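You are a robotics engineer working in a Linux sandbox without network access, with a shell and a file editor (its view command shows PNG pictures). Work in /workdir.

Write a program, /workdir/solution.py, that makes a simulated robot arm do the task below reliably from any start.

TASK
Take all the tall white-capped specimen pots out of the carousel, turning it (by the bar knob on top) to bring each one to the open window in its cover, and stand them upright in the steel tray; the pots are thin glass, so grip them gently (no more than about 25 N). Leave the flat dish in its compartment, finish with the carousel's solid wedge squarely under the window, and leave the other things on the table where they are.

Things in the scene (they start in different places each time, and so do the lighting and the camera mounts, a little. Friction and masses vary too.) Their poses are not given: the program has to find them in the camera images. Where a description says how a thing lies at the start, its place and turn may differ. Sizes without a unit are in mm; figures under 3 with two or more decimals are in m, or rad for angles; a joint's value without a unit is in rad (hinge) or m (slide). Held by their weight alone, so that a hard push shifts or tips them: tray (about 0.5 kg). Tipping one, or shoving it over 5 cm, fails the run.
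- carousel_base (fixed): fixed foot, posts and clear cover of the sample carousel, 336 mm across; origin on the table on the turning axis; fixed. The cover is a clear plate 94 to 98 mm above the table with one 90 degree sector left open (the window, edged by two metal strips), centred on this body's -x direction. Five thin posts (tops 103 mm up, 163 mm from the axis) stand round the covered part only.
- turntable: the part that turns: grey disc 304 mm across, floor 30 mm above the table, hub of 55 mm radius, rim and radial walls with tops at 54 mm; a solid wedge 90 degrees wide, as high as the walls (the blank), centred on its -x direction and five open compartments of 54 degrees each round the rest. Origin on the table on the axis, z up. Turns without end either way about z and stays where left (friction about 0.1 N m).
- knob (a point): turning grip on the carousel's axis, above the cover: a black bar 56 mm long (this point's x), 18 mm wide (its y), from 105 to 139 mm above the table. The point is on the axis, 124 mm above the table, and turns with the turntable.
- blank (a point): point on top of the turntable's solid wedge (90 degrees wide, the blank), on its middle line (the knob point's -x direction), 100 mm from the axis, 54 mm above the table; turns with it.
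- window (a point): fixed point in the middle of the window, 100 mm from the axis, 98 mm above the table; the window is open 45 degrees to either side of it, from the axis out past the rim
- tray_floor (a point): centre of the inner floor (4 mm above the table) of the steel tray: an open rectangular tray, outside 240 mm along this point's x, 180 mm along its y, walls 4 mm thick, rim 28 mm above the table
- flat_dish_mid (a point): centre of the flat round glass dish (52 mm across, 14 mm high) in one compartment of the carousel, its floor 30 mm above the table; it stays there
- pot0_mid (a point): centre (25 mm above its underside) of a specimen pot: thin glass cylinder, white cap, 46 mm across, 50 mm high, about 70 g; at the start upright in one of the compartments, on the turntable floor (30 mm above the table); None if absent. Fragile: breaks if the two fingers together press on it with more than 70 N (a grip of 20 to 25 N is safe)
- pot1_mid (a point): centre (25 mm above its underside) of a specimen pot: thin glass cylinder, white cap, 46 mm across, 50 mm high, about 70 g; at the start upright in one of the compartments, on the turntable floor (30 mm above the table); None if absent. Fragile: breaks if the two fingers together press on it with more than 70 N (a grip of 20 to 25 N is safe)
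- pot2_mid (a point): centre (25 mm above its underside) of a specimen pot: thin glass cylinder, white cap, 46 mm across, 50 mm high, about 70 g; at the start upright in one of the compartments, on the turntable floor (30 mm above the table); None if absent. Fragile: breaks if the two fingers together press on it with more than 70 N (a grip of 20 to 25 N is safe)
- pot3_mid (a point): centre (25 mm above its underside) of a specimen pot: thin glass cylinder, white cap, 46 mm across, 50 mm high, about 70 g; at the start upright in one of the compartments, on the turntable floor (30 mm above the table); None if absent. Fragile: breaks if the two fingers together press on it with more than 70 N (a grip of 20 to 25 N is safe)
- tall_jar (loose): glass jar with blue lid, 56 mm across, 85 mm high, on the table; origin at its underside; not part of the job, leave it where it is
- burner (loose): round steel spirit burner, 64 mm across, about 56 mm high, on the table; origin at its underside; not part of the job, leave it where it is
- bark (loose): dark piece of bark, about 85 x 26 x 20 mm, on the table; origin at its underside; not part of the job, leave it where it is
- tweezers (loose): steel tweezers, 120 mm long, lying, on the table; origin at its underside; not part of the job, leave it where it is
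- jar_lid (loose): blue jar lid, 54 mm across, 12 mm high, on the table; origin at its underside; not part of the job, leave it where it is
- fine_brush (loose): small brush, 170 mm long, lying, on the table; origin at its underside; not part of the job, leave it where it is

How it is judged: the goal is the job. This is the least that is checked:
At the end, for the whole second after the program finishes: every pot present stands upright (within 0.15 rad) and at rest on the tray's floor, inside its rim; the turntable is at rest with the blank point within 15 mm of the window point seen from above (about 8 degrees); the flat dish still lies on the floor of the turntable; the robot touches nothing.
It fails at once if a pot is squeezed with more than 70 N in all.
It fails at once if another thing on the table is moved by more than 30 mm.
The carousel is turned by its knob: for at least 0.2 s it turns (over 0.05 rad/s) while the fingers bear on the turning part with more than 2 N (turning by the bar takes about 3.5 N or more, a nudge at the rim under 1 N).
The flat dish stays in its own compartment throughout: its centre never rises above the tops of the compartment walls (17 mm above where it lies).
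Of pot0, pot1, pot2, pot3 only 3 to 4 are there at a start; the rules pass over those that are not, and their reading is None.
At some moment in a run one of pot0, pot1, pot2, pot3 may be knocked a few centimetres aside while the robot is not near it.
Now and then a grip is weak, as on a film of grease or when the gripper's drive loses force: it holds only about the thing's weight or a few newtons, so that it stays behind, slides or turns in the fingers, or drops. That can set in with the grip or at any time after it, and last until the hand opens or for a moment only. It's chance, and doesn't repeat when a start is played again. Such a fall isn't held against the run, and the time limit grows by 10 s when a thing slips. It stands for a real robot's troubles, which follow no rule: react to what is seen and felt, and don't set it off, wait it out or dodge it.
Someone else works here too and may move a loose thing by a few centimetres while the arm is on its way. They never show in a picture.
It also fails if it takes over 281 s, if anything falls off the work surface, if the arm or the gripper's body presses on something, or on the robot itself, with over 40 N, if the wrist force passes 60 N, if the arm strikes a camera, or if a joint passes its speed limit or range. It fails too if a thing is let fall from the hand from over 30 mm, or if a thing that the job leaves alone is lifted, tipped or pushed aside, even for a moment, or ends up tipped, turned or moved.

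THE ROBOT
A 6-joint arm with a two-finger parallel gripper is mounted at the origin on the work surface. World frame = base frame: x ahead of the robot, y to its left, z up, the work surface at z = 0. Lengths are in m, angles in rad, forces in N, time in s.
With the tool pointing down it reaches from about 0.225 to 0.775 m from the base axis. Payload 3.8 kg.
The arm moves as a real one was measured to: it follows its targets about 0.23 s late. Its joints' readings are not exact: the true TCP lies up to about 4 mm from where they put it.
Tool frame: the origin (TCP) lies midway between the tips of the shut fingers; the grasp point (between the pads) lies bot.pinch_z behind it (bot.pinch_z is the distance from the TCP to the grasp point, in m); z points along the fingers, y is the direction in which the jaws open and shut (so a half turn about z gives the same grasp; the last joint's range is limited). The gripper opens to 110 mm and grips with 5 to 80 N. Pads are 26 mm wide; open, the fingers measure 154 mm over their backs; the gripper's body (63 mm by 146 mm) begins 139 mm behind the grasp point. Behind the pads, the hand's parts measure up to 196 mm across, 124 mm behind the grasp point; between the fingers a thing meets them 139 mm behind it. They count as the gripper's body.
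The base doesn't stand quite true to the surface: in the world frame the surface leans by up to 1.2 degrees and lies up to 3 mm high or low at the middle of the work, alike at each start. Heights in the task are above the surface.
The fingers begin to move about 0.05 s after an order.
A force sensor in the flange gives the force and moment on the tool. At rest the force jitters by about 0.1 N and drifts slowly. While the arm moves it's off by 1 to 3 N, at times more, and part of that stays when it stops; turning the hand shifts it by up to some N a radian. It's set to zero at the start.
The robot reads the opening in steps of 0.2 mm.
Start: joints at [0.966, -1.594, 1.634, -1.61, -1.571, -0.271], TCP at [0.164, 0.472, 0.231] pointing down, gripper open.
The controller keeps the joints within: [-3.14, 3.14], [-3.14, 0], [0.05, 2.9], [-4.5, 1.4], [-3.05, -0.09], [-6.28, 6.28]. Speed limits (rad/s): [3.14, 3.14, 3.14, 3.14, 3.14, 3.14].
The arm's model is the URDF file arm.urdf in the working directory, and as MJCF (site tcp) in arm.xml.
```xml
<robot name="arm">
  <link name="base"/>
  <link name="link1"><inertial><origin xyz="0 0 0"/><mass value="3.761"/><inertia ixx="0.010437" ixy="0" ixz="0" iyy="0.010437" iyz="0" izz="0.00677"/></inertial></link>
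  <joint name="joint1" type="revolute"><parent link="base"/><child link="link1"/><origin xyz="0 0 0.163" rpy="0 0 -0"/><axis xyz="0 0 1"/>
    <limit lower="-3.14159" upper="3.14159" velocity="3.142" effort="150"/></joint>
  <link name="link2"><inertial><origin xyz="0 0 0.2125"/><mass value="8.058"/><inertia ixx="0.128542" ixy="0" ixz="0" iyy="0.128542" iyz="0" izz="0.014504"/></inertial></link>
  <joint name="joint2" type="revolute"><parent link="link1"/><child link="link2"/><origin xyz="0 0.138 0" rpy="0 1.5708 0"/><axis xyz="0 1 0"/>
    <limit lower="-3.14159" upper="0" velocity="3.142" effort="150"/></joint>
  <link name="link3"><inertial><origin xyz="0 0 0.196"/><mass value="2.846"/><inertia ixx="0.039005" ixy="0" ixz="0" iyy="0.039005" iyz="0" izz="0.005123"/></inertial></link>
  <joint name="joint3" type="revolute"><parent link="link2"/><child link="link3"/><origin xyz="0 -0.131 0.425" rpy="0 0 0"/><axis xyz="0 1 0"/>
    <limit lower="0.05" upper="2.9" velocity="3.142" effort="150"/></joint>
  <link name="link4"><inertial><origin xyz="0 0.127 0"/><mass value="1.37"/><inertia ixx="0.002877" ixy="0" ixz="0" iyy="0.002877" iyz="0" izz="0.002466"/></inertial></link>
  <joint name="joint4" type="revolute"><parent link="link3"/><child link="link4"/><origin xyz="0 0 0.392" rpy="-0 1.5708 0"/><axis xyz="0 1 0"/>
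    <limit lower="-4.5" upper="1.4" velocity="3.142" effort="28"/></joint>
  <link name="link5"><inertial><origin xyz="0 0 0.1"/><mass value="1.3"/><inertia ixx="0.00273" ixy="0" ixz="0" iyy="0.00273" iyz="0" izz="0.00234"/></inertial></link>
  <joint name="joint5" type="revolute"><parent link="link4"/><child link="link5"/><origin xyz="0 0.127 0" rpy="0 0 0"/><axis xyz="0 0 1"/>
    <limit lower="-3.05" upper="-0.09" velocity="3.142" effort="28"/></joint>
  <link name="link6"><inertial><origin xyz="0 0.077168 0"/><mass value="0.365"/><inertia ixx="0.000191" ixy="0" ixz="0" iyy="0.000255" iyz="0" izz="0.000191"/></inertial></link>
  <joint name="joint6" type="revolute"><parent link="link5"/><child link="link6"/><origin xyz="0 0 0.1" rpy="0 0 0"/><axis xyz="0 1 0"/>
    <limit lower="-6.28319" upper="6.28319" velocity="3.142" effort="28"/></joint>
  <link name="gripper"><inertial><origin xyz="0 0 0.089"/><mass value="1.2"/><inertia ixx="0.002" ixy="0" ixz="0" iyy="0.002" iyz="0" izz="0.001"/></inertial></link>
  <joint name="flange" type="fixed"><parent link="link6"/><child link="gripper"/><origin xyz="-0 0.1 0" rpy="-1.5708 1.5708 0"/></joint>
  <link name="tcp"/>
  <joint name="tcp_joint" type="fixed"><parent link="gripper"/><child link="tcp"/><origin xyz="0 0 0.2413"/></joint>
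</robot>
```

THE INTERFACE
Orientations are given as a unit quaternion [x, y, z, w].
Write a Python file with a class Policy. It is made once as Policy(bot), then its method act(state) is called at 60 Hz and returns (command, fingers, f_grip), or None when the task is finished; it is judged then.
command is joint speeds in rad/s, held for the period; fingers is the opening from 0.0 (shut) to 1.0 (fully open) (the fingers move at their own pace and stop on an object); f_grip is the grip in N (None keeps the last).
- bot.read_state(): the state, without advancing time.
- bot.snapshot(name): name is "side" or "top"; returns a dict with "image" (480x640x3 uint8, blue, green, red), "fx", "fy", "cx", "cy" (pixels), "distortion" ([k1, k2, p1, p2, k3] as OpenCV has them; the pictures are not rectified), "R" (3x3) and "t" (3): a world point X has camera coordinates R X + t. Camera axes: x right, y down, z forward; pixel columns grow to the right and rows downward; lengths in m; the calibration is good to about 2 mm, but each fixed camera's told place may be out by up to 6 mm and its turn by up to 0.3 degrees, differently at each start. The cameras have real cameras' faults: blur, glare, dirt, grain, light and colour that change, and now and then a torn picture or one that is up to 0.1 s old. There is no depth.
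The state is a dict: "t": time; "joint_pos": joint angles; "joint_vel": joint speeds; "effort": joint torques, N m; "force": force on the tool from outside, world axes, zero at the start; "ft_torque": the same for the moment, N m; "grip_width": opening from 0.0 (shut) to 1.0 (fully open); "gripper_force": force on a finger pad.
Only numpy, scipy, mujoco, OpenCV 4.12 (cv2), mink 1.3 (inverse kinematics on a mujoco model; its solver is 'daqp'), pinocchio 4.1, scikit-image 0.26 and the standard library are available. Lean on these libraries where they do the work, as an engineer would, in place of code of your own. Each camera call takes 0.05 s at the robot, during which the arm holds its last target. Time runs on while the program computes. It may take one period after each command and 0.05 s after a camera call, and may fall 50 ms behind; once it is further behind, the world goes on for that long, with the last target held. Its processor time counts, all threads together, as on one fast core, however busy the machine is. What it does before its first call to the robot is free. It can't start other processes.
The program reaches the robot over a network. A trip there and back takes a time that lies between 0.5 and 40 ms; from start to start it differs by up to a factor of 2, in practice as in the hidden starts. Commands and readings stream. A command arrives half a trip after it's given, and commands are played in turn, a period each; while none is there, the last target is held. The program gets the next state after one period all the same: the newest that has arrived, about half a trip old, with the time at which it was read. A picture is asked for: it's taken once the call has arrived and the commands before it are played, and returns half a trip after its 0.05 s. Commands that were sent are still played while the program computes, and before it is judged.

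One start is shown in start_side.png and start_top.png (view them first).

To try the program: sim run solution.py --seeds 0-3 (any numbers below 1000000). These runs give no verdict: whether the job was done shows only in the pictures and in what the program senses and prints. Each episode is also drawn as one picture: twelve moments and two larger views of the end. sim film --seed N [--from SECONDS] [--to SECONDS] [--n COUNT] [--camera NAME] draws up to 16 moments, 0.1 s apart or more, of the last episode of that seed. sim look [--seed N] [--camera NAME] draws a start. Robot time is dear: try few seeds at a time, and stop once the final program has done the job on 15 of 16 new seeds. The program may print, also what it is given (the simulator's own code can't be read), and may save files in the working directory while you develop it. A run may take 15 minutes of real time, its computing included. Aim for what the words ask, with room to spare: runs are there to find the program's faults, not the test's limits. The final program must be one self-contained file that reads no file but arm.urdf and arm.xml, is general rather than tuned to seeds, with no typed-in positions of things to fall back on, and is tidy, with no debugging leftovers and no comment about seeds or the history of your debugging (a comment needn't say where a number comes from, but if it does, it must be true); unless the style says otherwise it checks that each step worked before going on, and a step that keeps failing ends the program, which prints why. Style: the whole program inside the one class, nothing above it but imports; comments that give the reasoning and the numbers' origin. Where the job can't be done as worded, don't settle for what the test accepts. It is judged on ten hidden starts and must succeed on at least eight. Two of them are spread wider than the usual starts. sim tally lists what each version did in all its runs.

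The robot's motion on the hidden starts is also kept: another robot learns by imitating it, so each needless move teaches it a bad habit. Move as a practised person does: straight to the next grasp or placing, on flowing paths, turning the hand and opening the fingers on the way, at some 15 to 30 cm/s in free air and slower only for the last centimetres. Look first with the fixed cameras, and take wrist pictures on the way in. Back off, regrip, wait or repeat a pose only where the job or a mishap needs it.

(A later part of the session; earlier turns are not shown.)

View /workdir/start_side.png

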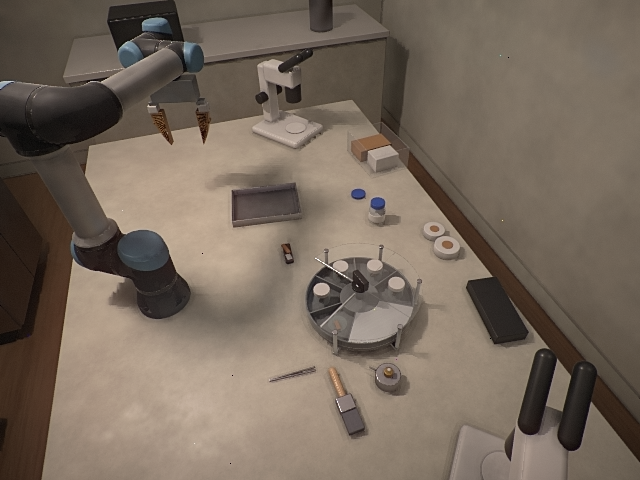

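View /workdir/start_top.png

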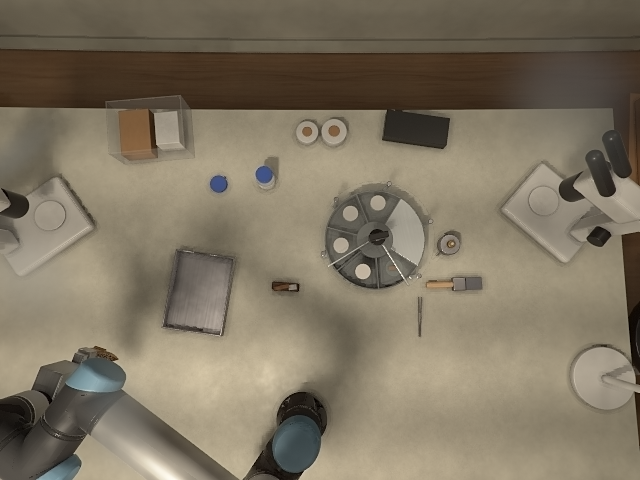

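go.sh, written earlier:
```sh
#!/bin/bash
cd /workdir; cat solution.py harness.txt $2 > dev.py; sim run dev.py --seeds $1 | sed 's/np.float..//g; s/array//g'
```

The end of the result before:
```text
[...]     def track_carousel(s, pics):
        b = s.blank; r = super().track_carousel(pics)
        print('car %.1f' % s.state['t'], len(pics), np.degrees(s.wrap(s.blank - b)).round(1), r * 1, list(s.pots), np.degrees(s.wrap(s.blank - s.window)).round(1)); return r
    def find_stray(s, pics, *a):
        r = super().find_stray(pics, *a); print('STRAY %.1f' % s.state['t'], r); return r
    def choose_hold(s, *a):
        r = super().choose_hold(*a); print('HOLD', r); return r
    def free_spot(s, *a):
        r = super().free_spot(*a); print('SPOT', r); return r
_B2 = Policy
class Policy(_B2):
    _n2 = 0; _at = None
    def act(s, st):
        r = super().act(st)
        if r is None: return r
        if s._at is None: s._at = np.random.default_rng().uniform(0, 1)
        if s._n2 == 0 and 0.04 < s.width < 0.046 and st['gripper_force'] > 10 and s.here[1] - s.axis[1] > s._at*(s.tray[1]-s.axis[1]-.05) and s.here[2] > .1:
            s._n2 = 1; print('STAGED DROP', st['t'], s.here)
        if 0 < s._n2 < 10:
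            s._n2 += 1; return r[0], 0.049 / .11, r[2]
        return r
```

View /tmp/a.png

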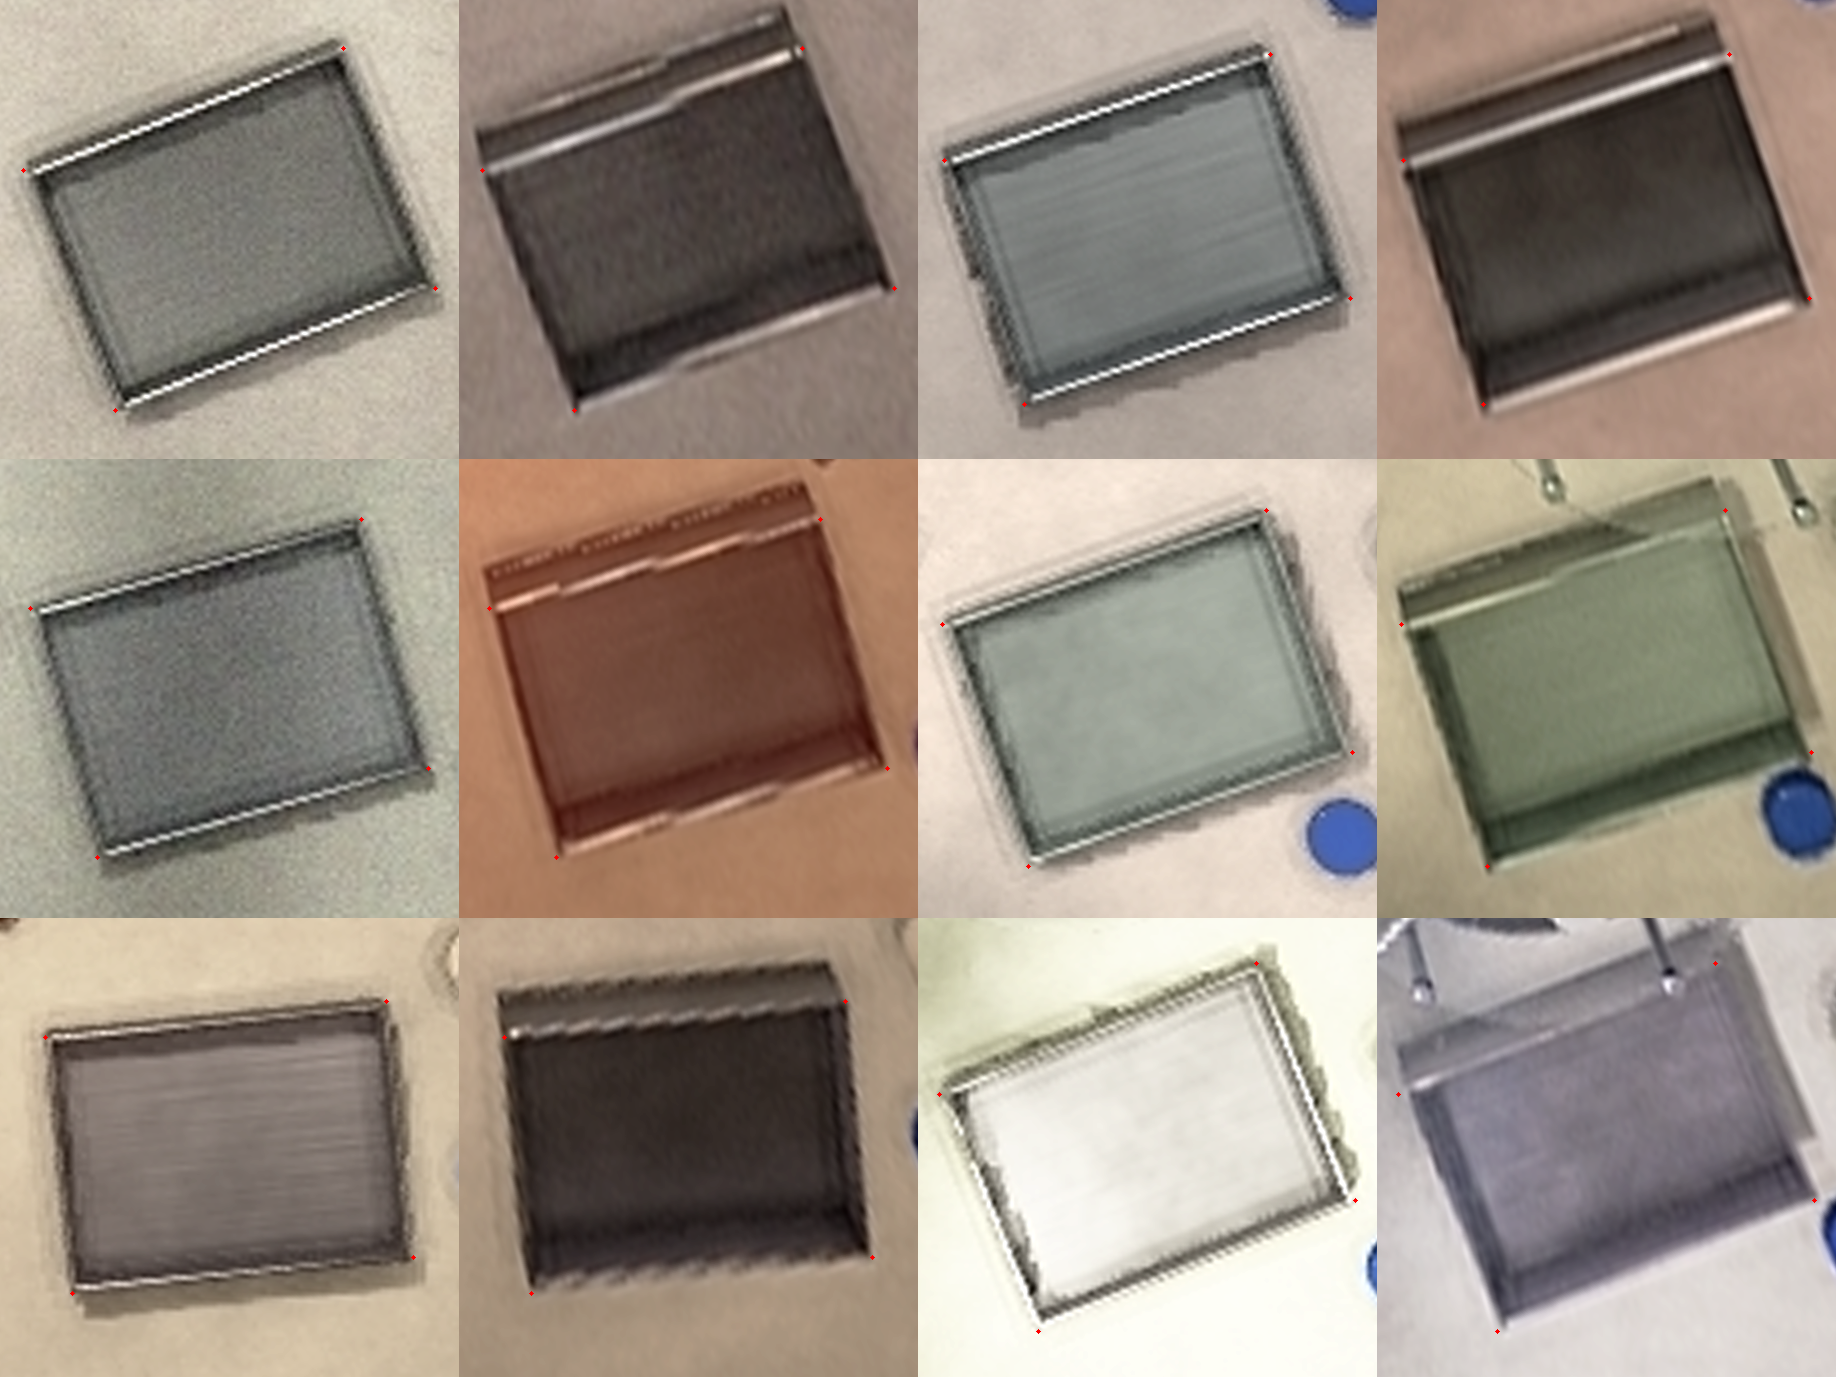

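```bash
cd /workdir && cat > drop2.txt <<'E'
_B2 = Policy
class Policy(_B2):
    _n2 = 0; _k = 0; _weak = 0
    def act(s, st):
        r = super().act(st)
        if r is None: return r
        if s.width < .02 and st['gripper_force'] > 10: s._k += 1
        if s._k == 35 and s._weak == 0: s._weak = 1; print('STAGED WEAK KNOB', st['t'])
        if s._weak == 1:
            if s.opening > .04: s._weak = 2
            return r[0], r[1], 5.0
        if s._n2 == 0 and len(s.placed) == 2 and 0.04 < s.width < 0.046 and st['gripper_force'] > 10 and s.wall_gap(s.here[:2]) > .02 and s.here[2] < .11:
            s._n2 = 1; print('STAGED DROP', st['t'], s.here)
        if 0 < s._n2 < 10:
            s._n2 += 1; return r[0], 0.049 / .11, r[2]
        return r
E
./go.sh 38-39 drop2.txt
```

```text
seed 38: ran (57.98 s, 0.47 s of it while the program computed)
  peaks (forces smoothed over 0.04 s; joint_speed as a share of its limit): {'wrist_N': 45.18, 'joint_speed': 0.63}; upsets: ['tray was moved 34 mm at 1.3 s']
  printed:
    DIR runs/r19912884_19253
    SURVEY [ 0.5031 -0.1927] {'top': ([ 0.0001, -0.0009]), 'side': ([-0.0002,  0.002 ])} [189. 186.] [0, 1, 3, 4] [0.45   0.2508] 2
    STAGED WEAK KNOB 5.0667
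    The grip on the knob is weak; gripping again.
    car 8.2 1 6.3 [1 1 0 1 0] [0, 1, 3, 4] -67.0
    tray 10.7 top [  3. -34.] [] []
    tray 13.3 side [0. 0.] [] []
    car 14.3 2 0.0 [0 1 0 1 1] [1, 3, 4] -67.0
    car 19.5 1 0.0 [0 1 0 1 1] [1, 3, 4] -128.5
    tray 21.8 top [0. 0.] [4.] [0.77]
    tray 24.1 side [0. 0.] [0.] [0.59]
    car 25.2 2 1.5 [0 0 0 1 1] [3, 4] -127.0
    car 30.9 1 0.0 [0 0 1 1 1] [3, 4] 125.8
    tray 33.2 top [0. 0.] [0. 4.] [0.77 0.73]
    tray 35.5 side [0. 0.] [0. 0.] [0.56 0.66]
    STAGED DROP 35.775 [0.5265 0.1868 0.1096]
    The fingers have lost a pot; looking for it.
    tray 39.0 top [0. 0.] [0. 0.] [0.77 0.72]
    car 39.0 2 0.2 [0 0 0 0 1] [4] 126.0
    STRAY 39.0 ((1.1522765159606934), ([0.5334, 0.192 ]), 0.004, ([0., 0., 1.]))
    car 45.4 1 0.0 [0 0 0 0 1] [4] 67.6
    tray 47.8 top [0. 0.] [0. 0. 4.] [0.77 0.71 0.76]
    tray 49.9 side [0. 0.] [0. 0. 0.] [0.48 0.52 0.68]
    car 50.9 2 0.4 [0 0 0 0 0] [] 68.0
    car 55.8 1 0.0 [0 0 0 0 0] [] 0.0
    tray 56.7 top [0. 0.] [0. 0. 0. 4.] [0.77 0.72 0.77 0.76]
    tray 56.7 side [0. 0.] [0. 0. 0. 0.] [0.   0.   0.68 0.  ]
    Done: 4 pots stand in the tray and the wedge is under the window.
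seed 39: ran (89.36 s, 2.16 s of it while the program computed)
  peaks (forces smoothed over 0.04 s; joint_speed as a share of its limit): {'wrist_N': 48.69, 'joint_speed': 0.58}
  printed:
    DIR runs/r19912886_19252
    SURVEY [ 0.5873 -0.0204] {'top': ([0.0001, 0.0017]), 'side': ([-0.0002, -0.0039])} [170.  73.] [2, 3, 4] [0.5712 0.2917] 2
    STAGED WEAK KNOB 4.4333
    The grip on the knob is weak; gripping again.
    car 7.9 1 5.7 [0 0 1 1 1] [2, 3, 4] -178.0
    tray 10.0 top [0. 0.] [] []
    tray 12.2 side [0. 0.] [] []
    car 13.2 2 0.0 [0 0 0 1 1] [3, 4] -178.0
    car 18.0 1 0.0 [0 0 0 1 1] [3, 4] 127.4
    tray 20.3 top [0. 0.] [6.] [0.74]
    tray 22.2 side [0. 0.] [0.] [0.68]
    car 23.2 2 0.6 [0 0 0 0 1] [4] 128.0
    car 27.9 1 0.0 [0 0 0 0 1] [4] 72.2
    tray 30.3 top [0. 0.] [0. 5.] [0.73 0.7 ]
    tray 32.3 side [0. 0.] [0. 0.] [0.61 0.65]
    STAGED DROP 32.5667 [0.6406 0.269  0.1085]
    The fingers have lost a pot; looking for it.
    tray 36.0 top [0. 0.] [2. 0.] [0.74 0.74]
    car 36.0 2 0.8 [0 0 0 0 0] [] 73.0
    STRAY 36.0 ((0.8476824760437012), ([0.644 , 0.2657]), 0.004, ([ 0.454, -0.891,  0.   ]))
    HOLD [(-5.811946409141117), 0.028, 0.077, 0.048]
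    SPOT [0.2706 0.3342]
    tray 40.4 top [0. 0.] [59.  0.] [0.48 0.67]
    tray 43.8 top [0. 0.] [59.  0.] [0.74 0.75]
    car 43.8 2 0.0 [0 0 0 0 0] [] 73.0
    STRAY 43.8 ((0.8583636283874512), ([0.6443, 0.2657]), 0.004, ([ 0.454, -0.891,  0.   ]))
    HOLD [(-5.811946409141117), 0.028, 0.077, 0.048]
    SPOT [0.2706 0.3342]
    tray 48.1 top [0. 0.] [59.  0.] [0.5  0.66]
    tray 51.5 top [0. 0.] [59.  0.] [0.74 0.74]
    car 51.5 2 0.0 [0 0 0 0 0] [] 73.0
    STRAY 51.5 ((0.8366568088531494), ([0.6445, 0.2657]), 0.004, ([ 0.454, -0.891,  0.   ]))
    HOLD [(-5.811946409141117), 0.028, 0.077, 0.048]
    SPOT [0.2706 0.3342]
    tray 55.8 top [0. 0.] [59.  0.] [0.49 0.66]
    tray 62.0 top [0. 0.] [59.  0.] [0.74 0.74]
    car 62.0 2 0.0 [0 0 0 0 0] [] 73.0
    STRAY 62.0 ((0.8481433987617493), ([0.2686, 0.3322]), 0.0, ([ 0.454, -0.891,  0.   ]))
    HOLD [(-4.241150082346221), 0.009, 0.0724, 0.0434]
    SPOT [0.2454 0.3031]
    tray 65.4 top [0. 0.] [0. 0.] [0.74 0.73]
    tray 75.6 top [0. 0.] [0. 0.] [0.74 0.74]
    car 75.6 2 0.0 [0 0 0 0 0] [] 73.0
    STRAY 75.6 ((0.9364982843399048), ([0.2537, 0.3095]), 0.0, ([0., 0., 1.]))
    HOLD [(-4.974188368183839), 0.028, 0.0724, 0.0434]
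    tray 78.8 top [0. 0.] [0. 0.] [0.74 0.73]
    tray 81.3 side [0. 0.] [0. 0.] [0.63 0.68]
    car 82.4 2 0.0 [0 0 0 0 0] [] 73.0
    car 87.2 1 0.0 [0 0 0 0 0] [] 0.0
    tray 88.0 top [0. 0.] [0. 0. 2.] [0.73 0.73 0.64]
    tray 88.0 side [0. 0.] [0. 0. 0.] [0.   0.68 0.76]
    Done: 3 pots stand in the tray and the wedge is under the window.
seed 38 drawn, picture: /workdir/pics/film_116_38.png
seed 39 drawn, picture: /workdir/pics/film_116_39.png
2 run
```

```bash
cd /workdir && cat an2.py plot.py show.py; python an2.py 19253 4.6 7.6 4; python an2.py 19252; python an2.py 19252 39 41.2 5
```

View /workdir/pics/film_116_39.png

```text
from plot import *
np.set_printoptions(precision=2,suppress=True,linewidth=200)
a=load(sys.argv[1]); t=a[:,0]
if len(sys.argv)>2:
  for r in a[(t>float(sys.argv[2]))&(t<float(sys.argv[3]))][::int(sys.argv[4]) if len(sys.argv)>4 else 3]: print(r[0].round(2),r[1:4]*1e3,r[4].round(2),r[5:8]*1e3,r[9:12],r[12:15],(r[15]*1e3).round(1),r[16].round(1),(r[17]*1e3).round())
else:
  f=np.linalg.norm(a[:,9:12],axis=1); m=(np.abs(a[:,11])>9)|(np.linalg.norm(a[:,12:14],axis=1)>3); i=np.flatnonzero(m)
  for g in np.split(i,np.flatnonzero(np.diff(i)>20)+1):
    if len(g): j=g[f[g].argmax()]; r=a[j]; print(t[g[0]].round(2),t[g[-1]].round(2),r[5:8]*1e3,r[9:12],r[12:15],(r[15]*1e3).round(1))
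import numpy as np, cv2, sys, glob
def load(d):
    d=glob.glob(f'runs/*{d}*')[0]; a=np.fromfile(d+'/log.bin'); return a[:len(a)//24*24].reshape(-1,24)
def plot(t,panels,fn='/tmp/a.png',W=1800,H=230):
    out=[]
    for name,ys in panels:
        im=np.full((H,W,3),255,np.uint8); ys=np.atleast_2d(np.array(ys)); lo,hi=ys.min(),ys.max()+1e-9
        X=lambda t_:(60+(t_-t[0])/(t[-1]-t[0])*(W-70))
        Y=lambda y:H-15-(y-lo)/(hi-lo)*(H-30)
        st=1 if t[-1]-t[0]<25 else 2
        for s in np.arange(np.ceil(t[0]),t[-1],st): cv2.line(im,(int(X(s)),0),(int(X(s)),H),(220,220,220)); cv2.putText(im,'%g'%s,(int(X(s)),H-2),0,.4,(0,0,0))
        for v in np.linspace(lo,hi,5): cv2.line(im,(60,int(Y(v))),(W,int(Y(v))),(220,220,220)); cv2.putText(im,'%.3g'%v,(0,int(Y(v))+4),0,.4,(0,0,0))
        for y,c in zip(ys,[(0,0,220),(0,160,0),(220,0,0),(0,0,0),(200,0,200),(0,180,200)]): cv2.polylines(im,[np.c_[X(t),Y(y)].astype(np.int32)],False,c,1,cv2.LINE_AA)
        cv2.putText(im,name,(70,14),0,.5,(0,0,0)); out.append(im)
    cv2.imwrite(fn,np.vstack(out))
if __name__=='__main__':
    a=load(sys.argv[1])
    if len(sys.argv)>2: a=a[(a[:,0]>float(sys.argv[2]))&(a[:,0]<float(sys.argv[3]))]
    t=a[:,0]
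    plot(t,[('z cmd/meas',[a[:,3]*1e3,a[:,7]*1e3]),('speed',[np.linalg.norm(np.gradient(a[:,5:8],t,axis=0),axis=1)]),('yaw',[a[:,4],a[:,8]]),('F',a[:,9:12].T),('M',a[:,12:15].T),('width, padF, order',[a[:,15]*1e3,a[:,16],a[:,17]*1e3])])
from lib import *
T=[]
for spec in sys.argv[1:]:
    d,t=spec.split(':'); P=pics(d); i=[i for i,p in enumerate(P) if p['name']=='top' and p['time']>=float(t)-.3][0]
    T.append(np.hstack([cv2.resize(P[i]['image'][130:400,110:470],None,fx=2.3,fy=2.3,interpolation=cv2.INTER_CUBIC),cv2.resize(P[i+1]['image'][110:380,120:480],None,fx=2.3,fy=2.3,interpolation=cv2.INTER_CUBIC)]))
cv2.imwrite('/tmp/a.png',np.vstack(T))
4.62 [ 503.73 -198.84  113.  ] -3.04 [ 503.75 -198.92  113.38] [-1.16 -3.8   2.71] [-1.5   0.12  0.04] 16.8 16.0 7.0
4.68 [ 503.72 -198.87  113.  ] -3.06 [ 503.78 -198.99  113.39] [-1.95 -2.    3.38] [-0.96  0.3   0.04] 16.8 16.0 7.0
4.75 [ 503.72 -198.9   113.  ] -3.1 [ 503.8  -199.02  113.37] [-1.82 -1.05  4.03] [-0.62  0.4   0.08] 16.8 16.0 7.0
4.82 [ 503.72 -198.93  113.  ] -3.17 [ 503.79 -199.04  113.35] [-2.29 -0.58  4.62] [-0.39  0.43  0.13] 16.8 16.0 7.0
4.88 [ 503.73 -198.96  113.  ] -3.24 [ 503.8  -199.07  113.36] [-2.3   0.51  4.31] [-0.28  0.48  0.23] 16.8 16.1 7.0
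4.95 [ 503.74 -199.02  113.  ] -3.33 [ 503.81 -199.11  113.37] [-2.39 -0.1   4.66] [-0.33  0.45  0.26] 16.8 16.2 7.0
5.02 [ 503.73 -199.19  113.  ] -3.41 [ 503.81 -199.2   113.36] [-2.54 -0.88  4.24] [-0.47  0.44  0.21] 16.8 16.1 7.0
5.08 [ 503.7  -199.48  113.  ] -3.5 [ 503.81 -199.31  113.37] [-2.15 -1.19  3.42] [-0.66  0.42  0.19] 16.8 16.1 7.0
5.15 [ 503.7  -199.48  113.  ] -3.5 [ 503.87 -199.45  113.37] [-2.63 -1.92  3.96] [-0.96  0.35  0.23] 16.8 17.7 72.0
5.22 [ 503.7  -199.48  113.  ] -3.5 [ 503.84 -199.39  113.28] [-1.7   0.91 -0.01] [ 0.02 -0.01  0.02] 23.6 0.0 72.0
5.28 [ 503.7  -199.48  113.  ] -3.5 [ 503.72 -199.29  113.04] [-0.76  1.06  0.29] [-0.03  0.01  0.01] 45.8 0.0 72.0
5.35 [ 503.7  -199.48  113.  ] -3.5 [ 503.71 -199.35  113.01] [-1.17  1.11  0.93] [-0.02  0.04  0.02] 65.0 0.0 72.0
5.42 [ 503.7  -199.48  113.  ] -3.5 [ 503.7  -199.41  113.01] [-0.91  1.16  0.45] [-0.02  0.03  0.02] 70.2 0.0 72.0
5.48 [ 503.7  -199.48  113.  ] -3.5 [ 503.7  -199.45  113.02] [-0.8   1.04  0.19] [-0.02  0.05  0.03] 71.6 0.0 72.0
5.55 [ 503.7  -199.48  113.  ] -3.5 [ 503.69 -199.44  113.  ] [-1.08  1.41 -0.05] [0.   0.03 0.03] 71.8 0.0 59.0
5.62 [ 503.7  -199.48  113.  ] -3.5 [ 503.71 -199.46  113.01] [-0.89  1.56  0.17] [-0.01  0.05  0.05] 68.2 0.0 45.0
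5.68 [ 503.7  -199.48  113.  ] -3.5 [ 503.69 -199.47  113.01] [-0.8   1.42  0.13] [0.   0.04 0.04] 57.2 0.0 32.0
5.75 [ 503.7  -199.48  113.  ] -3.5 [ 503.7  -199.47  113.02] [-1.16  1.66 -0.05] [-0.01  0.04  0.04] 44.6 0.0 27.0
5.82 [ 503.7  -199.48  113.  ] -3.5 [ 503.7  -199.47  113.01] [-1.01  1.51  0.04] [-0.    0.02  0.06] 33.8 0.0 21.0
5.88 [ 503.7  -199.48  113.  ] -3.5 [ 503.7  -199.47  113.  ] [-0.97  1.62 -0.01] [0.01 0.03 0.05] 27.0 0.0 16.0
5.95 [ 503.7  -199.48  113.  ] -3.5 [ 503.69 -199.49  113.  ] [-1.16  0.97 -0.02] [-0.3   0.16  0.05] 21.2 0.7 11.0
6.02 [ 503.7  -199.48  113.  ] -3.5 [ 503.62 -199.7   113.02] [-1.57 -0.   -0.42] [-0.53  0.27  0.17] 19.4 6.8 7.0
6.08 [ 503.61 -199.68  113.  ] -3.5 [ 503.59 -199.71  113.01] [-1.83 -0.11 -0.28] [-0.55  0.28  0.16] 19.2 6.7 7.0
6.15 [ 503.53 -199.89  113.  ] -3.5 [ 503.61 -199.71  113.02] [-1.77  0.3  -0.32] [-0.56  0.28  0.15] 19.2 6.6 7.0
6.22 [ 503.5  -199.95  113.  ] -3.5 [ 503.59 -199.73  113.03] [-1.35  0.24 -0.08] [-0.45  0.23  0.14] 19.0 6.6 7.0
6.28 [ 503.5  -199.96  113.  ] -3.5 [ 503.57 -199.78  113.02] [-1.04  0.88  0.07] [-0.25  0.15  0.14] 19.0 6.6 7.0
6.35 [ 503.51 -199.95  113.  ] -3.5 [ 503.57 -199.81  113.01] [-0.73  1.49  0.17] [-0.08  0.04  0.13] 19.0 6.6 7.0
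6.42 [ 503.52 -199.93  113.  ] -3.5 [ 503.56 -199.83  113.01] [-0.57  1.59  0.03] [ 0.06 -0.01  0.13] 19.0 6.6 7.0
6.48 [ 503.53 -199.91  113.  ] -3.5 [ 503.56 -199.84  113.01] [-0.69  1.92  0.17] [ 0.13 -0.05  0.12] 19.0 6.6 7.0
6.55 [ 503.54 -199.89  113.  ] -3.5 [ 503.56 -199.83  113.  ] [-0.61  1.95  0.07] [ 0.15 -0.05  0.14] 19.0 6.6 7.0
6.62 [ 503.54 -199.87  113.  ] -3.5 [ 503.55 -199.85  113.  ] [-0.68  2.22  0.12] [ 0.16 -0.05  0.14] 19.0 6.6 7.0
6.68 [ 503.55 -199.86  113.  ] -3.5 [ 503.57 -199.83  113.01] [-0.55  2.04  0.15] [ 0.15 -0.04  0.15] 19.0 6.6 7.0
6.75 [ 503.55 -199.85  113.  ] -3.5 [ 503.57 -199.83  113.01] [-0.54  1.95  0.17] [ 0.15 -0.03  0.14] 19.0 6.6 7.0
6.82 [ 503.56 -199.85  113.  ] -3.5 [ 503.57 -199.81  113.  ] [-0.97  1.97  0.03] [ 0.15 -0.02  0.13] 19.0 6.6 7.0
6.88 [ 503.56 -199.84  113.  ] -3.5 [ 503.57 -199.8   113.02] [-0.66  1.88 -0.07] [ 0.08 -0.05  0.22] 18.4 15.1 7.0
6.95 [ 503.57 -199.84  113.  ] -3.5 [ 503.58 -199.84  113.01] [-0.79  1.18 -0.05] [-0.04 -0.02  0.12] 17.8 14.9 7.0
7.02 [ 503.57 -199.86  113.  ] -3.52 [ 503.57 -199.86  113.01] [-0.48  1.37 -0.12] [-0.04 -0.01  0.02] 17.4 14.9 7.0
7.08 [ 503.55 -199.91  113.  ] -3.56 [ 503.58 -199.84  113.01] [-0.77  1.38 -0.01] [-0.02 -0.02  0.06] 17.4 14.9 7.0
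7.15 [ 503.52 -199.99  113.  ] -3.61 [ 503.58 -199.85  113.01] [-1.17  1.51  0.01] [-0.01  0.01  0.1 ] 17.6 15.1 7.0
7.22 [ 503.46 -200.1   113.  ] -3.69 [ 503.57 -199.87  113.01] [-0.89  1.62  0.09] [-0.02  0.01  0.23] 17.8 15.4 7.0
7.28 [ 503.39 -200.23  113.  ] -3.77 [ 503.55 -199.95  113.02] [-0.98  1.22 -0.5 ] [-0.15  0.01  0.23] 17.8 15.4 7.0
7.35 [ 503.3  -200.37  113.  ] -3.86 [ 503.51 -200.04  113.01] [-1.05  0.39 -0.08] [-0.27  0.01  0.17] 17.6 15.3 7.0
7.42 [ 503.2  -200.52  113.  ] -3.95 [ 503.48 -200.15  113.02] [-0.99  0.66 -0.24] [-0.31  0.02  0.19] 17.8 15.3 7.0
7.48 [ 503.09 -200.65  113.  ] -4.03 [ 503.41 -200.26  113.02] [-1.25 -0.16  0.01] [-0.37  0.02  0.19] 17.8 15.3 7.0
7.55 [ 502.96 -200.78  113.  ] -4.11 [ 503.34 -200.4   113.01] [-1.18  0.24 -1.07] [-0.38  0.03  0.16] 17.8 15.3 7.0
32.93 33.07 [643.   271.97  50.73] [-14.74  -3.93  59.88] [-0.77  4.22  0.1 ] 35.8
70.92 70.97 [237.35 293.07  27.2 ] [ 1.02  1.33 13.39] [-0.7   0.57  0.01] 44.2
39.01 [643.91 265.69 125.99] -5.81 [615.96 279.08 173.82] [-0.01 -2.26  1.86] [-0.11 -0.19  0.01] 77.0 0.0 77.0
39.09 [643.97 265.67 109.13] -5.81 [628.28 273.34 160.77] [-0.77 -2.1   0.39] [-0.13 -0.19  0.01] 77.0 0.0 77.0
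39.17 [643.97 265.67  92.27] -5.81 [635.93 269.73 145.7 ] [-0.83 -2.55  0.43] [-0.11 -0.14  0.02] 77.0 0.0 77.0
39.26 [643.97 265.67  75.41] -5.81 [640.2  267.77 129.74] [-1.17 -2.19  1.14] [-0.08 -0.07  0.  ] 77.0 0.0 77.0
39.34 [643.97 265.67  59.3 ] -5.81 [642.43 266.77 113.34] [-2.82 -1.75  0.22] [-0.05 -0.05  0.01] 77.0 0.0 77.0
39.42 [643.97 265.67  46.93] -5.81 [643.57 266.28  96.73] [-1.26 -1.47  0.36] [-0.05 -0.02  0.01] 77.0 0.0 77.0
39.51 [643.97 265.67  39.48] -5.81 [644.07 266.03  80.36] [-1.88 -2.13  0.87] [-0.05 -0.02  0.01] 77.0 0.0 77.0
39.59 [643.97 265.67  35.78] -5.81 [644.16 265.89  65.6 ] [-2.17 -1.58 -0.43] [-0.05 -0.    0.  ] 77.0 0.0 77.0
39.67 [643.97 265.67  33.33] -5.81 [644.08 265.78  53.78] [-1.01 -2.09 -0.27] [-0.05  0.    0.01] 77.0 0.0 77.0
39.76 [643.97 265.67  32.08] -5.81 [644.  265.7  45.4] [-1.98 -2.03 -0.29] [-0.05  0.    0.02] 77.0 0.0 77.0
39.84 [643.97 265.67  32.  ] -5.81 [643.96 265.68  39.76] [-2.18 -1.69 -0.14] [-0.04  0.    0.01] 77.0 0.0 77.0
39.92 [643.97 265.67  32.  ] -5.81 [643.97 265.67  36.17] [-2.26 -1.76 -0.12] [-0.05  0.    0.01] 77.0 0.0 77.0
40.01 [643.97 265.67  32.  ] -5.81 [643.92 265.66  34.09] [-1.93 -1.38  0.46] [-0.04  0.01  0.02] 77.0 0.0 62.0
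40.09 [643.97 265.67  32.  ] -5.81 [643.95 265.66  33.05] [-1.87 -1.41  0.59] [-0.04  0.    0.01] 69.6 0.0 56.0
40.17 [643.97 265.67  32.  ] -5.81 [643.94 265.66  32.5 ] [-1.89 -1.73  0.56] [-0.03 -0.    0.01] 60.6 0.0 49.0
40.26 [643.97 265.67  32.  ] -5.81 [643.95 265.67  32.23] [-2.15 -1.4   0.67] [-0.02 -0.    0.  ] 53.6 0.0 42.0
40.34 [643.97 265.67  32.  ] -5.81 [643.99 265.67  32.16] [-2.05 -1.39  1.24] [-0.02  0.01  0.02] 48.0 16.0 38.0
40.51 [643.97 265.67  32.13] -5.81 [644.   265.71  32.1 ] [-2.17 -1.45  0.93] [-0.01  0.01  0.03] 49.0 6.2 38.0
40.59 [643.97 265.67  34.94] -5.81 [643.97 265.68  32.03] [-1.96 -1.19  0.64] [-0.03  0.02  0.01] 49.6 2.1 38.0
40.67 [643.97 265.67  44.84] -5.81 [643.95 265.66  32.14] [-2.17 -1.16  0.4 ] [-0.04 -0.02  0.01] 49.6 2.0 38.0
40.76 [643.97 265.67  61.18] -5.81 [643.84 265.62  33.38] [-1.41 -1.79 -0.8 ] [-0.07 -0.01  0.01] 49.6 2.0 38.0
40.84 [643.97 265.67  79.36] -5.81 [643.75 265.55  38.04] [-1.96 -1.71 -1.88] [-0.08  0.01  0.01] 49.4 2.0 38.0
40.92 [643.97 265.67  97.57] -5.81 [643.85 265.6   47.49] [-2.27 -2.16 -0.94] [-0.06  0.01  0.  ] 48.4 1.8 38.0
41.01 [643.97 265.67 115.79] -5.81 [644.1  265.68  60.86] [-2.13 -2.73 -1.15] [-0.06  0.03  0.01] 40.4 0.0 38.0
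41.09 [643.97 265.67 123.2 ] -5.81 [644.36 265.74  76.57] [-1.58 -1.48 -0.34] [-0.06 -0.01  0.02] 38.6 0.0 72.0
41.18 [643.97 265.67 126.09] -5.81 [644.61 265.78  93.35] [-1.19 -1.35 -0.17] [-0.06  0.    0.01] 43.2 0.0 72.0
```

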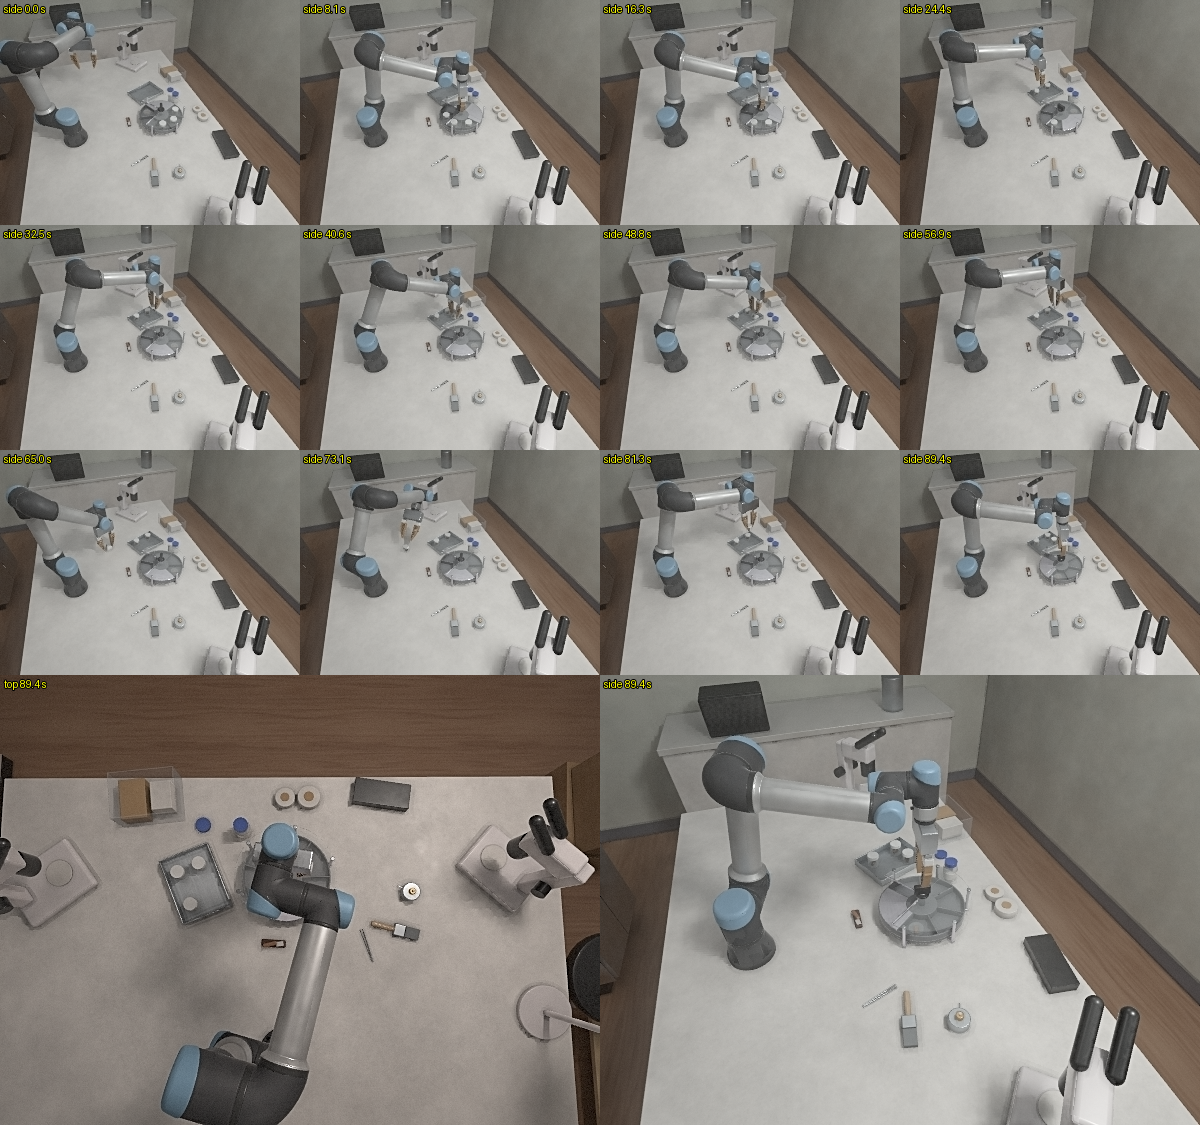

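```bash
cd /workdir && python an2.py 19252 32.5 33.3 2;  python an2.py 19253 35.7 36.5 2; python an2.py 19252 48 48.9 5
```

```text
32.52 [641.8  271.84  72.05] -5.92 [639.62 267.48 114.76] [-2.33 -1.21  1.17] [ 0.03 -0.02 -0.  ] 43.4 16.0 33.0
32.55 [641.8  271.84  65.59] -5.92 [640.29 268.57 110.69] [-1.33 -1.83  0.33] [ 0.03 -0.04  0.  ] 43.4 16.0 33.0
32.58 [641.8  271.84  59.49] -5.92 [640.81 269.41 106.22] [-1.69 -2.05  0.2 ] [ 0.02 -0.03 -0.  ] 43.4 16.0 33.0
32.62 [641.8  271.84  54.03] -5.92 [641.19 270.03 101.19] [-2.24 -2.31 -0.23] [ 0.01 -0.02  0.02] 43.4 16.0 33.0
32.65 [641.8  271.84  49.35] -5.92 [641.47 270.49  95.79] [-2.22 -2.2   0.48] [ 0.   -0.01  0.01] 43.4 16.0 33.0
32.68 [641.8  271.84  45.49] -5.92 [641.67 270.86  90.12] [-2.39 -1.65  0.85] [-0.02 -0.    0.01] 46.0 0.0 33.0
32.72 [641.8  271.84  42.38] -5.92 [641.84 271.12  84.35] [-2.93 -1.33  1.59] [-0.02 -0.02  0.02] 47.6 0.0 33.0
32.75 [641.8  271.84  39.96] -5.92 [641.94 271.32  78.56] [-2.13 -0.97  1.06] [-0.01 -0.03 -0.01] 48.2 0.0 33.0
32.78 [641.8  271.84  38.16] -5.92 [642.   271.47  72.88] [-2.44 -1.17  1.38] [-0.04 -0.01  0.  ] 48.6 0.0 33.0
32.82 [641.8  271.84  36.83] -5.92 [642.   271.56  67.42] [-1.99 -1.09  1.19] [-0.03 -0.    0.01] 47.2 0.0 33.0
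32.85 [641.8  271.84  35.75] -5.92 [641.99 271.63  62.37] [-1.27 -1.36  0.25] [-0.03  0.    0.03] 41.0 0.0 33.0
32.88 [641.8  271.84  35.79] -5.92 [641.96 271.69  57.76] [-1.16 -1.64  0.3 ] [-0.04 -0.01  0.01] 37.0 0.0 72.0
32.92 [641.8  271.84  36.07] -5.92 [641.92 271.73  53.64] [-3.35 -1.53  3.72] [-0.1   0.18  0.01] 35.2 3.1 72.0
32.95 [641.8  271.84  36.93] -5.92 [642.46 271.81  51.11] [-17.79  -5.66  54.96] [-1.38  4.98  0.11] 34.4 27.7 72.0
32.98 [641.8  271.84  38.73] -5.92 [643.64 272.23  50.41] [-6.22 -3.46 43.19] [-1.5   1.01 -0.1 ] 39.0 20.4 72.0
33.02 [641.8  271.84  41.76] -5.92 [644.66 272.04  49.12] [-5.15 -7.27 52.72] [-3.23  0.17 -0.14] 48.4 26.5 72.0
33.05 [641.8  271.84  46.11] -5.92 [645.55 271.43  48.05] [ -0.2 -11.7  46.5] [-4.91 -1.29 -0.16] 59.4 23.6 72.0
33.08 [641.8  271.84  51.68] -5.92 [645.27 271.26  46.24] [-1.38 -2.8   1.66] [-0.27 -0.12  0.  ] 65.8 0.0 72.0
33.12 [641.8  271.84  58.2 ] -5.92 [643.02 271.65  42.81] [-3.38  0.04  1.76] [0.96 0.71 0.04] 69.0 3.9 72.0
33.15 [641.8  271.84  65.29] -5.92 [641.95 271.8   41.21] [-1.96 -1.05 -2.03] [-0.07  0.09  0.01] 70.4 0.0 72.0
33.18 [641.8  271.84  72.63] -5.92 [641.59 271.74  41.17] [-1.83 -1.56 -1.23] [-0.05  0.03  0.02] 71.2 0.0 72.0
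33.22 [641.8  271.84  80.  ] -5.92 [641.53 271.71  42.44] [-2.13 -1.12 -1.47] [-0.06 -0.    0.01] 71.6 0.0 72.0
33.25 [641.8  271.84  87.38] -5.92 [641.54 271.7   44.77] [-2.34 -0.92 -1.78] [-0.03 -0.    0.01] 71.8 0.0 72.0
33.28 [641.8  271.84  94.75] -5.92 [641.58 271.72  48.05] [-1.64 -1.91 -2.26] [-0.05  0.01 -0.  ] 71.8 0.0 72.0
35.71 [527.05 190.22  78.66] -5.94 [525.62 184.35 117.61] [1.09 2.17 0.49] [ 0.07 -0.02 -0.03] 43.4 16.0 33.0
35.74 [527.05 190.22  72.05] -5.94 [526.1  185.77 113.82] [0.99 2.12 0.  ] [ 0.07 -0.02 -0.05] 43.4 16.0 33.0
35.78 [527.05 190.22  65.59] -5.94 [526.48 186.85 109.56] [0.93 1.52 0.1 ] [ 0.06 -0.02 -0.03] 43.4 16.0 33.0
35.81 [527.05 190.22  59.49] -5.94 [526.76 187.69 104.85] [ 0.64  1.49 -0.27] [ 0.03 -0.01 -0.03] 43.4 16.0 33.0
35.84 [527.05 190.22  54.03] -5.94 [526.98 188.32  99.73] [ 0.57  1.3  -0.17] [ 0.01  0.01 -0.03] 43.4 16.0 33.0
35.88 [527.05 190.22  49.35] -5.94 [527.15 188.79  94.28] [ 0.59  1.6  -0.27] [ 0.03  0.02 -0.04] 45.6 0.7 33.0
35.91 [527.05 190.22  45.49] -5.94 [527.28 189.17  88.6 ] [0.56 1.9  0.07] [ 0.01 -0.   -0.05] 47.2 0.0 33.0
35.94 [527.05 190.22  42.38] -5.94 [527.4  189.44  82.84] [ 0.64  1.69 -0.69] [-0.01 -0.01 -0.05] 48.2 0.0 33.0
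35.98 [527.05 190.22  39.96] -5.94 [527.45 189.65  77.08] [ 1.34 -0.03 -0.19] [-0.   -0.   -0.05] 48.6 0.0 33.0
36.01 [527.05 190.22  38.16] -5.94 [527.46 189.79  71.46] [ 1.83  1.06 -0.23] [-0.01  0.01 -0.06] 48.2 0.0 33.0
36.04 [527.05 190.22  36.83] -5.94 [527.43 189.9   66.11] [ 1.05  1.35 -0.33] [-0.01 -0.02 -0.05] 42.4 0.0 33.0
36.08 [527.05 190.22  36.28] -5.94 [527.37 189.98  61.16] [ 1.24  0.84 -0.08] [-0.01 -0.02 -0.04] 37.8 0.0 72.0
36.11 [527.05 190.22  36.41] -5.94 [527.31 190.05  56.7 ] [0.83 1.45 0.39] [ 0.01  0.02 -0.05] 35.6 0.0 72.0
36.14 [527.05 190.22  36.93] -5.94 [527.27 190.08  52.74] [-2.63  0.53 16.35] [-0.15  0.76 -0.03] 34.4 10.7 72.0
36.17 [527.05 190.22  38.21] -5.94 [528.05 190.17  50.56] [-16.14  -1.98  66.09] [-0.97  5.43  0.1 ] 37.0 33.2 72.0
36.21 [527.05 190.22  40.59] -5.94 [529.4  190.17  49.31] [-2.66 -4.51 51.21] [-3.02  0.51 -0.2 ] 45.4 25.8 72.0
36.24 [527.05 190.22  44.27] -5.94 [529.58 190.01  47.19] [ 0.7   2.29 -0.64] [ 0.14 -0.04 -0.03] 56.8 0.0 72.0
36.28 [527.05 190.22  49.24] -5.94 [527.91 190.16  43.86] [-0.04  1.53 -1.66] [ 0.04  0.16 -0.04] 64.4 0.0 72.0
36.31 [527.05 190.22  55.31] -5.94 [527.23 190.17  41.99] [ 0.4   1.02 -1.24] [-0.02  0.06 -0.03] 68.2 0.0 72.0
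36.34 [527.05 190.22  62.14] -5.94 [526.95 190.16  41.22] [ 1.16  1.37 -1.1 ] [-0.01  0.02 -0.04] 70.2 0.0 72.0
36.38 [527.05 190.22  69.37] -5.94 [526.8  190.16  41.44] [ 1.08  1.59 -0.87] [ 0.01 -0.01 -0.04] 71.0 0.0 72.0
36.41 [527.05 190.22  76.72] -5.94 [526.78 190.14  42.62] [ 1.15  1.26 -0.6 ] [-0.02 -0.02 -0.04] 71.6 0.0 72.0
36.44 [527.05 190.22  84.07] -5.94 [526.78 190.12  44.76] [ 0.59  1.85 -1.11] [-0.    0.01 -0.05] 71.8 0.0 72.0
36.48 [527.05 190.22  91.43] -5.94 [526.82 190.12  47.82] [ 0.49  1.44 -2.06] [ 0.01 -0.02 -0.06] 71.8 0.0 72.0
48.02 [644.27 265.71  32.  ] -5.81 [644.27 265.71  32.21] [-1.93 -1.65  0.07] [-0.04  0.01  0.01] 52.2 0.0 41.0
48.1 [644.27 265.71  32.  ] -5.81 [644.31 265.7   32.16] [-2.17 -1.56  0.45] [-0.04  0.03  0.03] 48.0 16.0 38.0
48.27 [644.27 265.71  32.32] -5.81 [644.32 265.72  32.09] [-1.95 -1.65  0.51] [-0.02  0.    0.01] 49.2 6.1 38.0
48.35 [644.27 265.71  36.27] -5.81 [644.31 265.74  32.08] [-2.05 -1.62  0.35] [-0.04  0.    0.02] 49.2 5.5 38.0
48.43 [644.27 265.71  47.74] -5.81 [644.22 265.69  32.25] [-1.75 -1.63 -0.87] [-0.06  0.01  0.02] 49.2 5.5 38.0
48.52 [644.27 265.71  64.79] -5.81 [644.09 265.64  33.94] [-1.96 -1.31 -1.06] [-0.07 -0.    0.02] 49.2 5.5 38.0
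48.6 [644.27 265.71  83.  ] -5.81 [644.03 265.61  39.51] [-2.88 -1.85 -1.64] [-0.06  0.01  0.02] 48.8 5.5 38.0
48.68 [644.27 265.71 101.21] -5.81 [644.15 265.67  49.85] [-2.23 -1.84 -1.81] [-0.05  0.02  0.  ] 44.8 0.0 38.0
48.77 [644.27 265.71 119.43] -5.81 [644.46 265.75  63.85] [-3.02 -2.31 -1.02] [-0.06  0.01  0.01] 39.4 0.0 38.0
48.85 [644.27 265.71 120.09] -5.81 [644.71 265.79  79.89] [-2.96 -1.95 -0.78] [-0.04  0.01  0.01] 38.6 0.0 72.0
```

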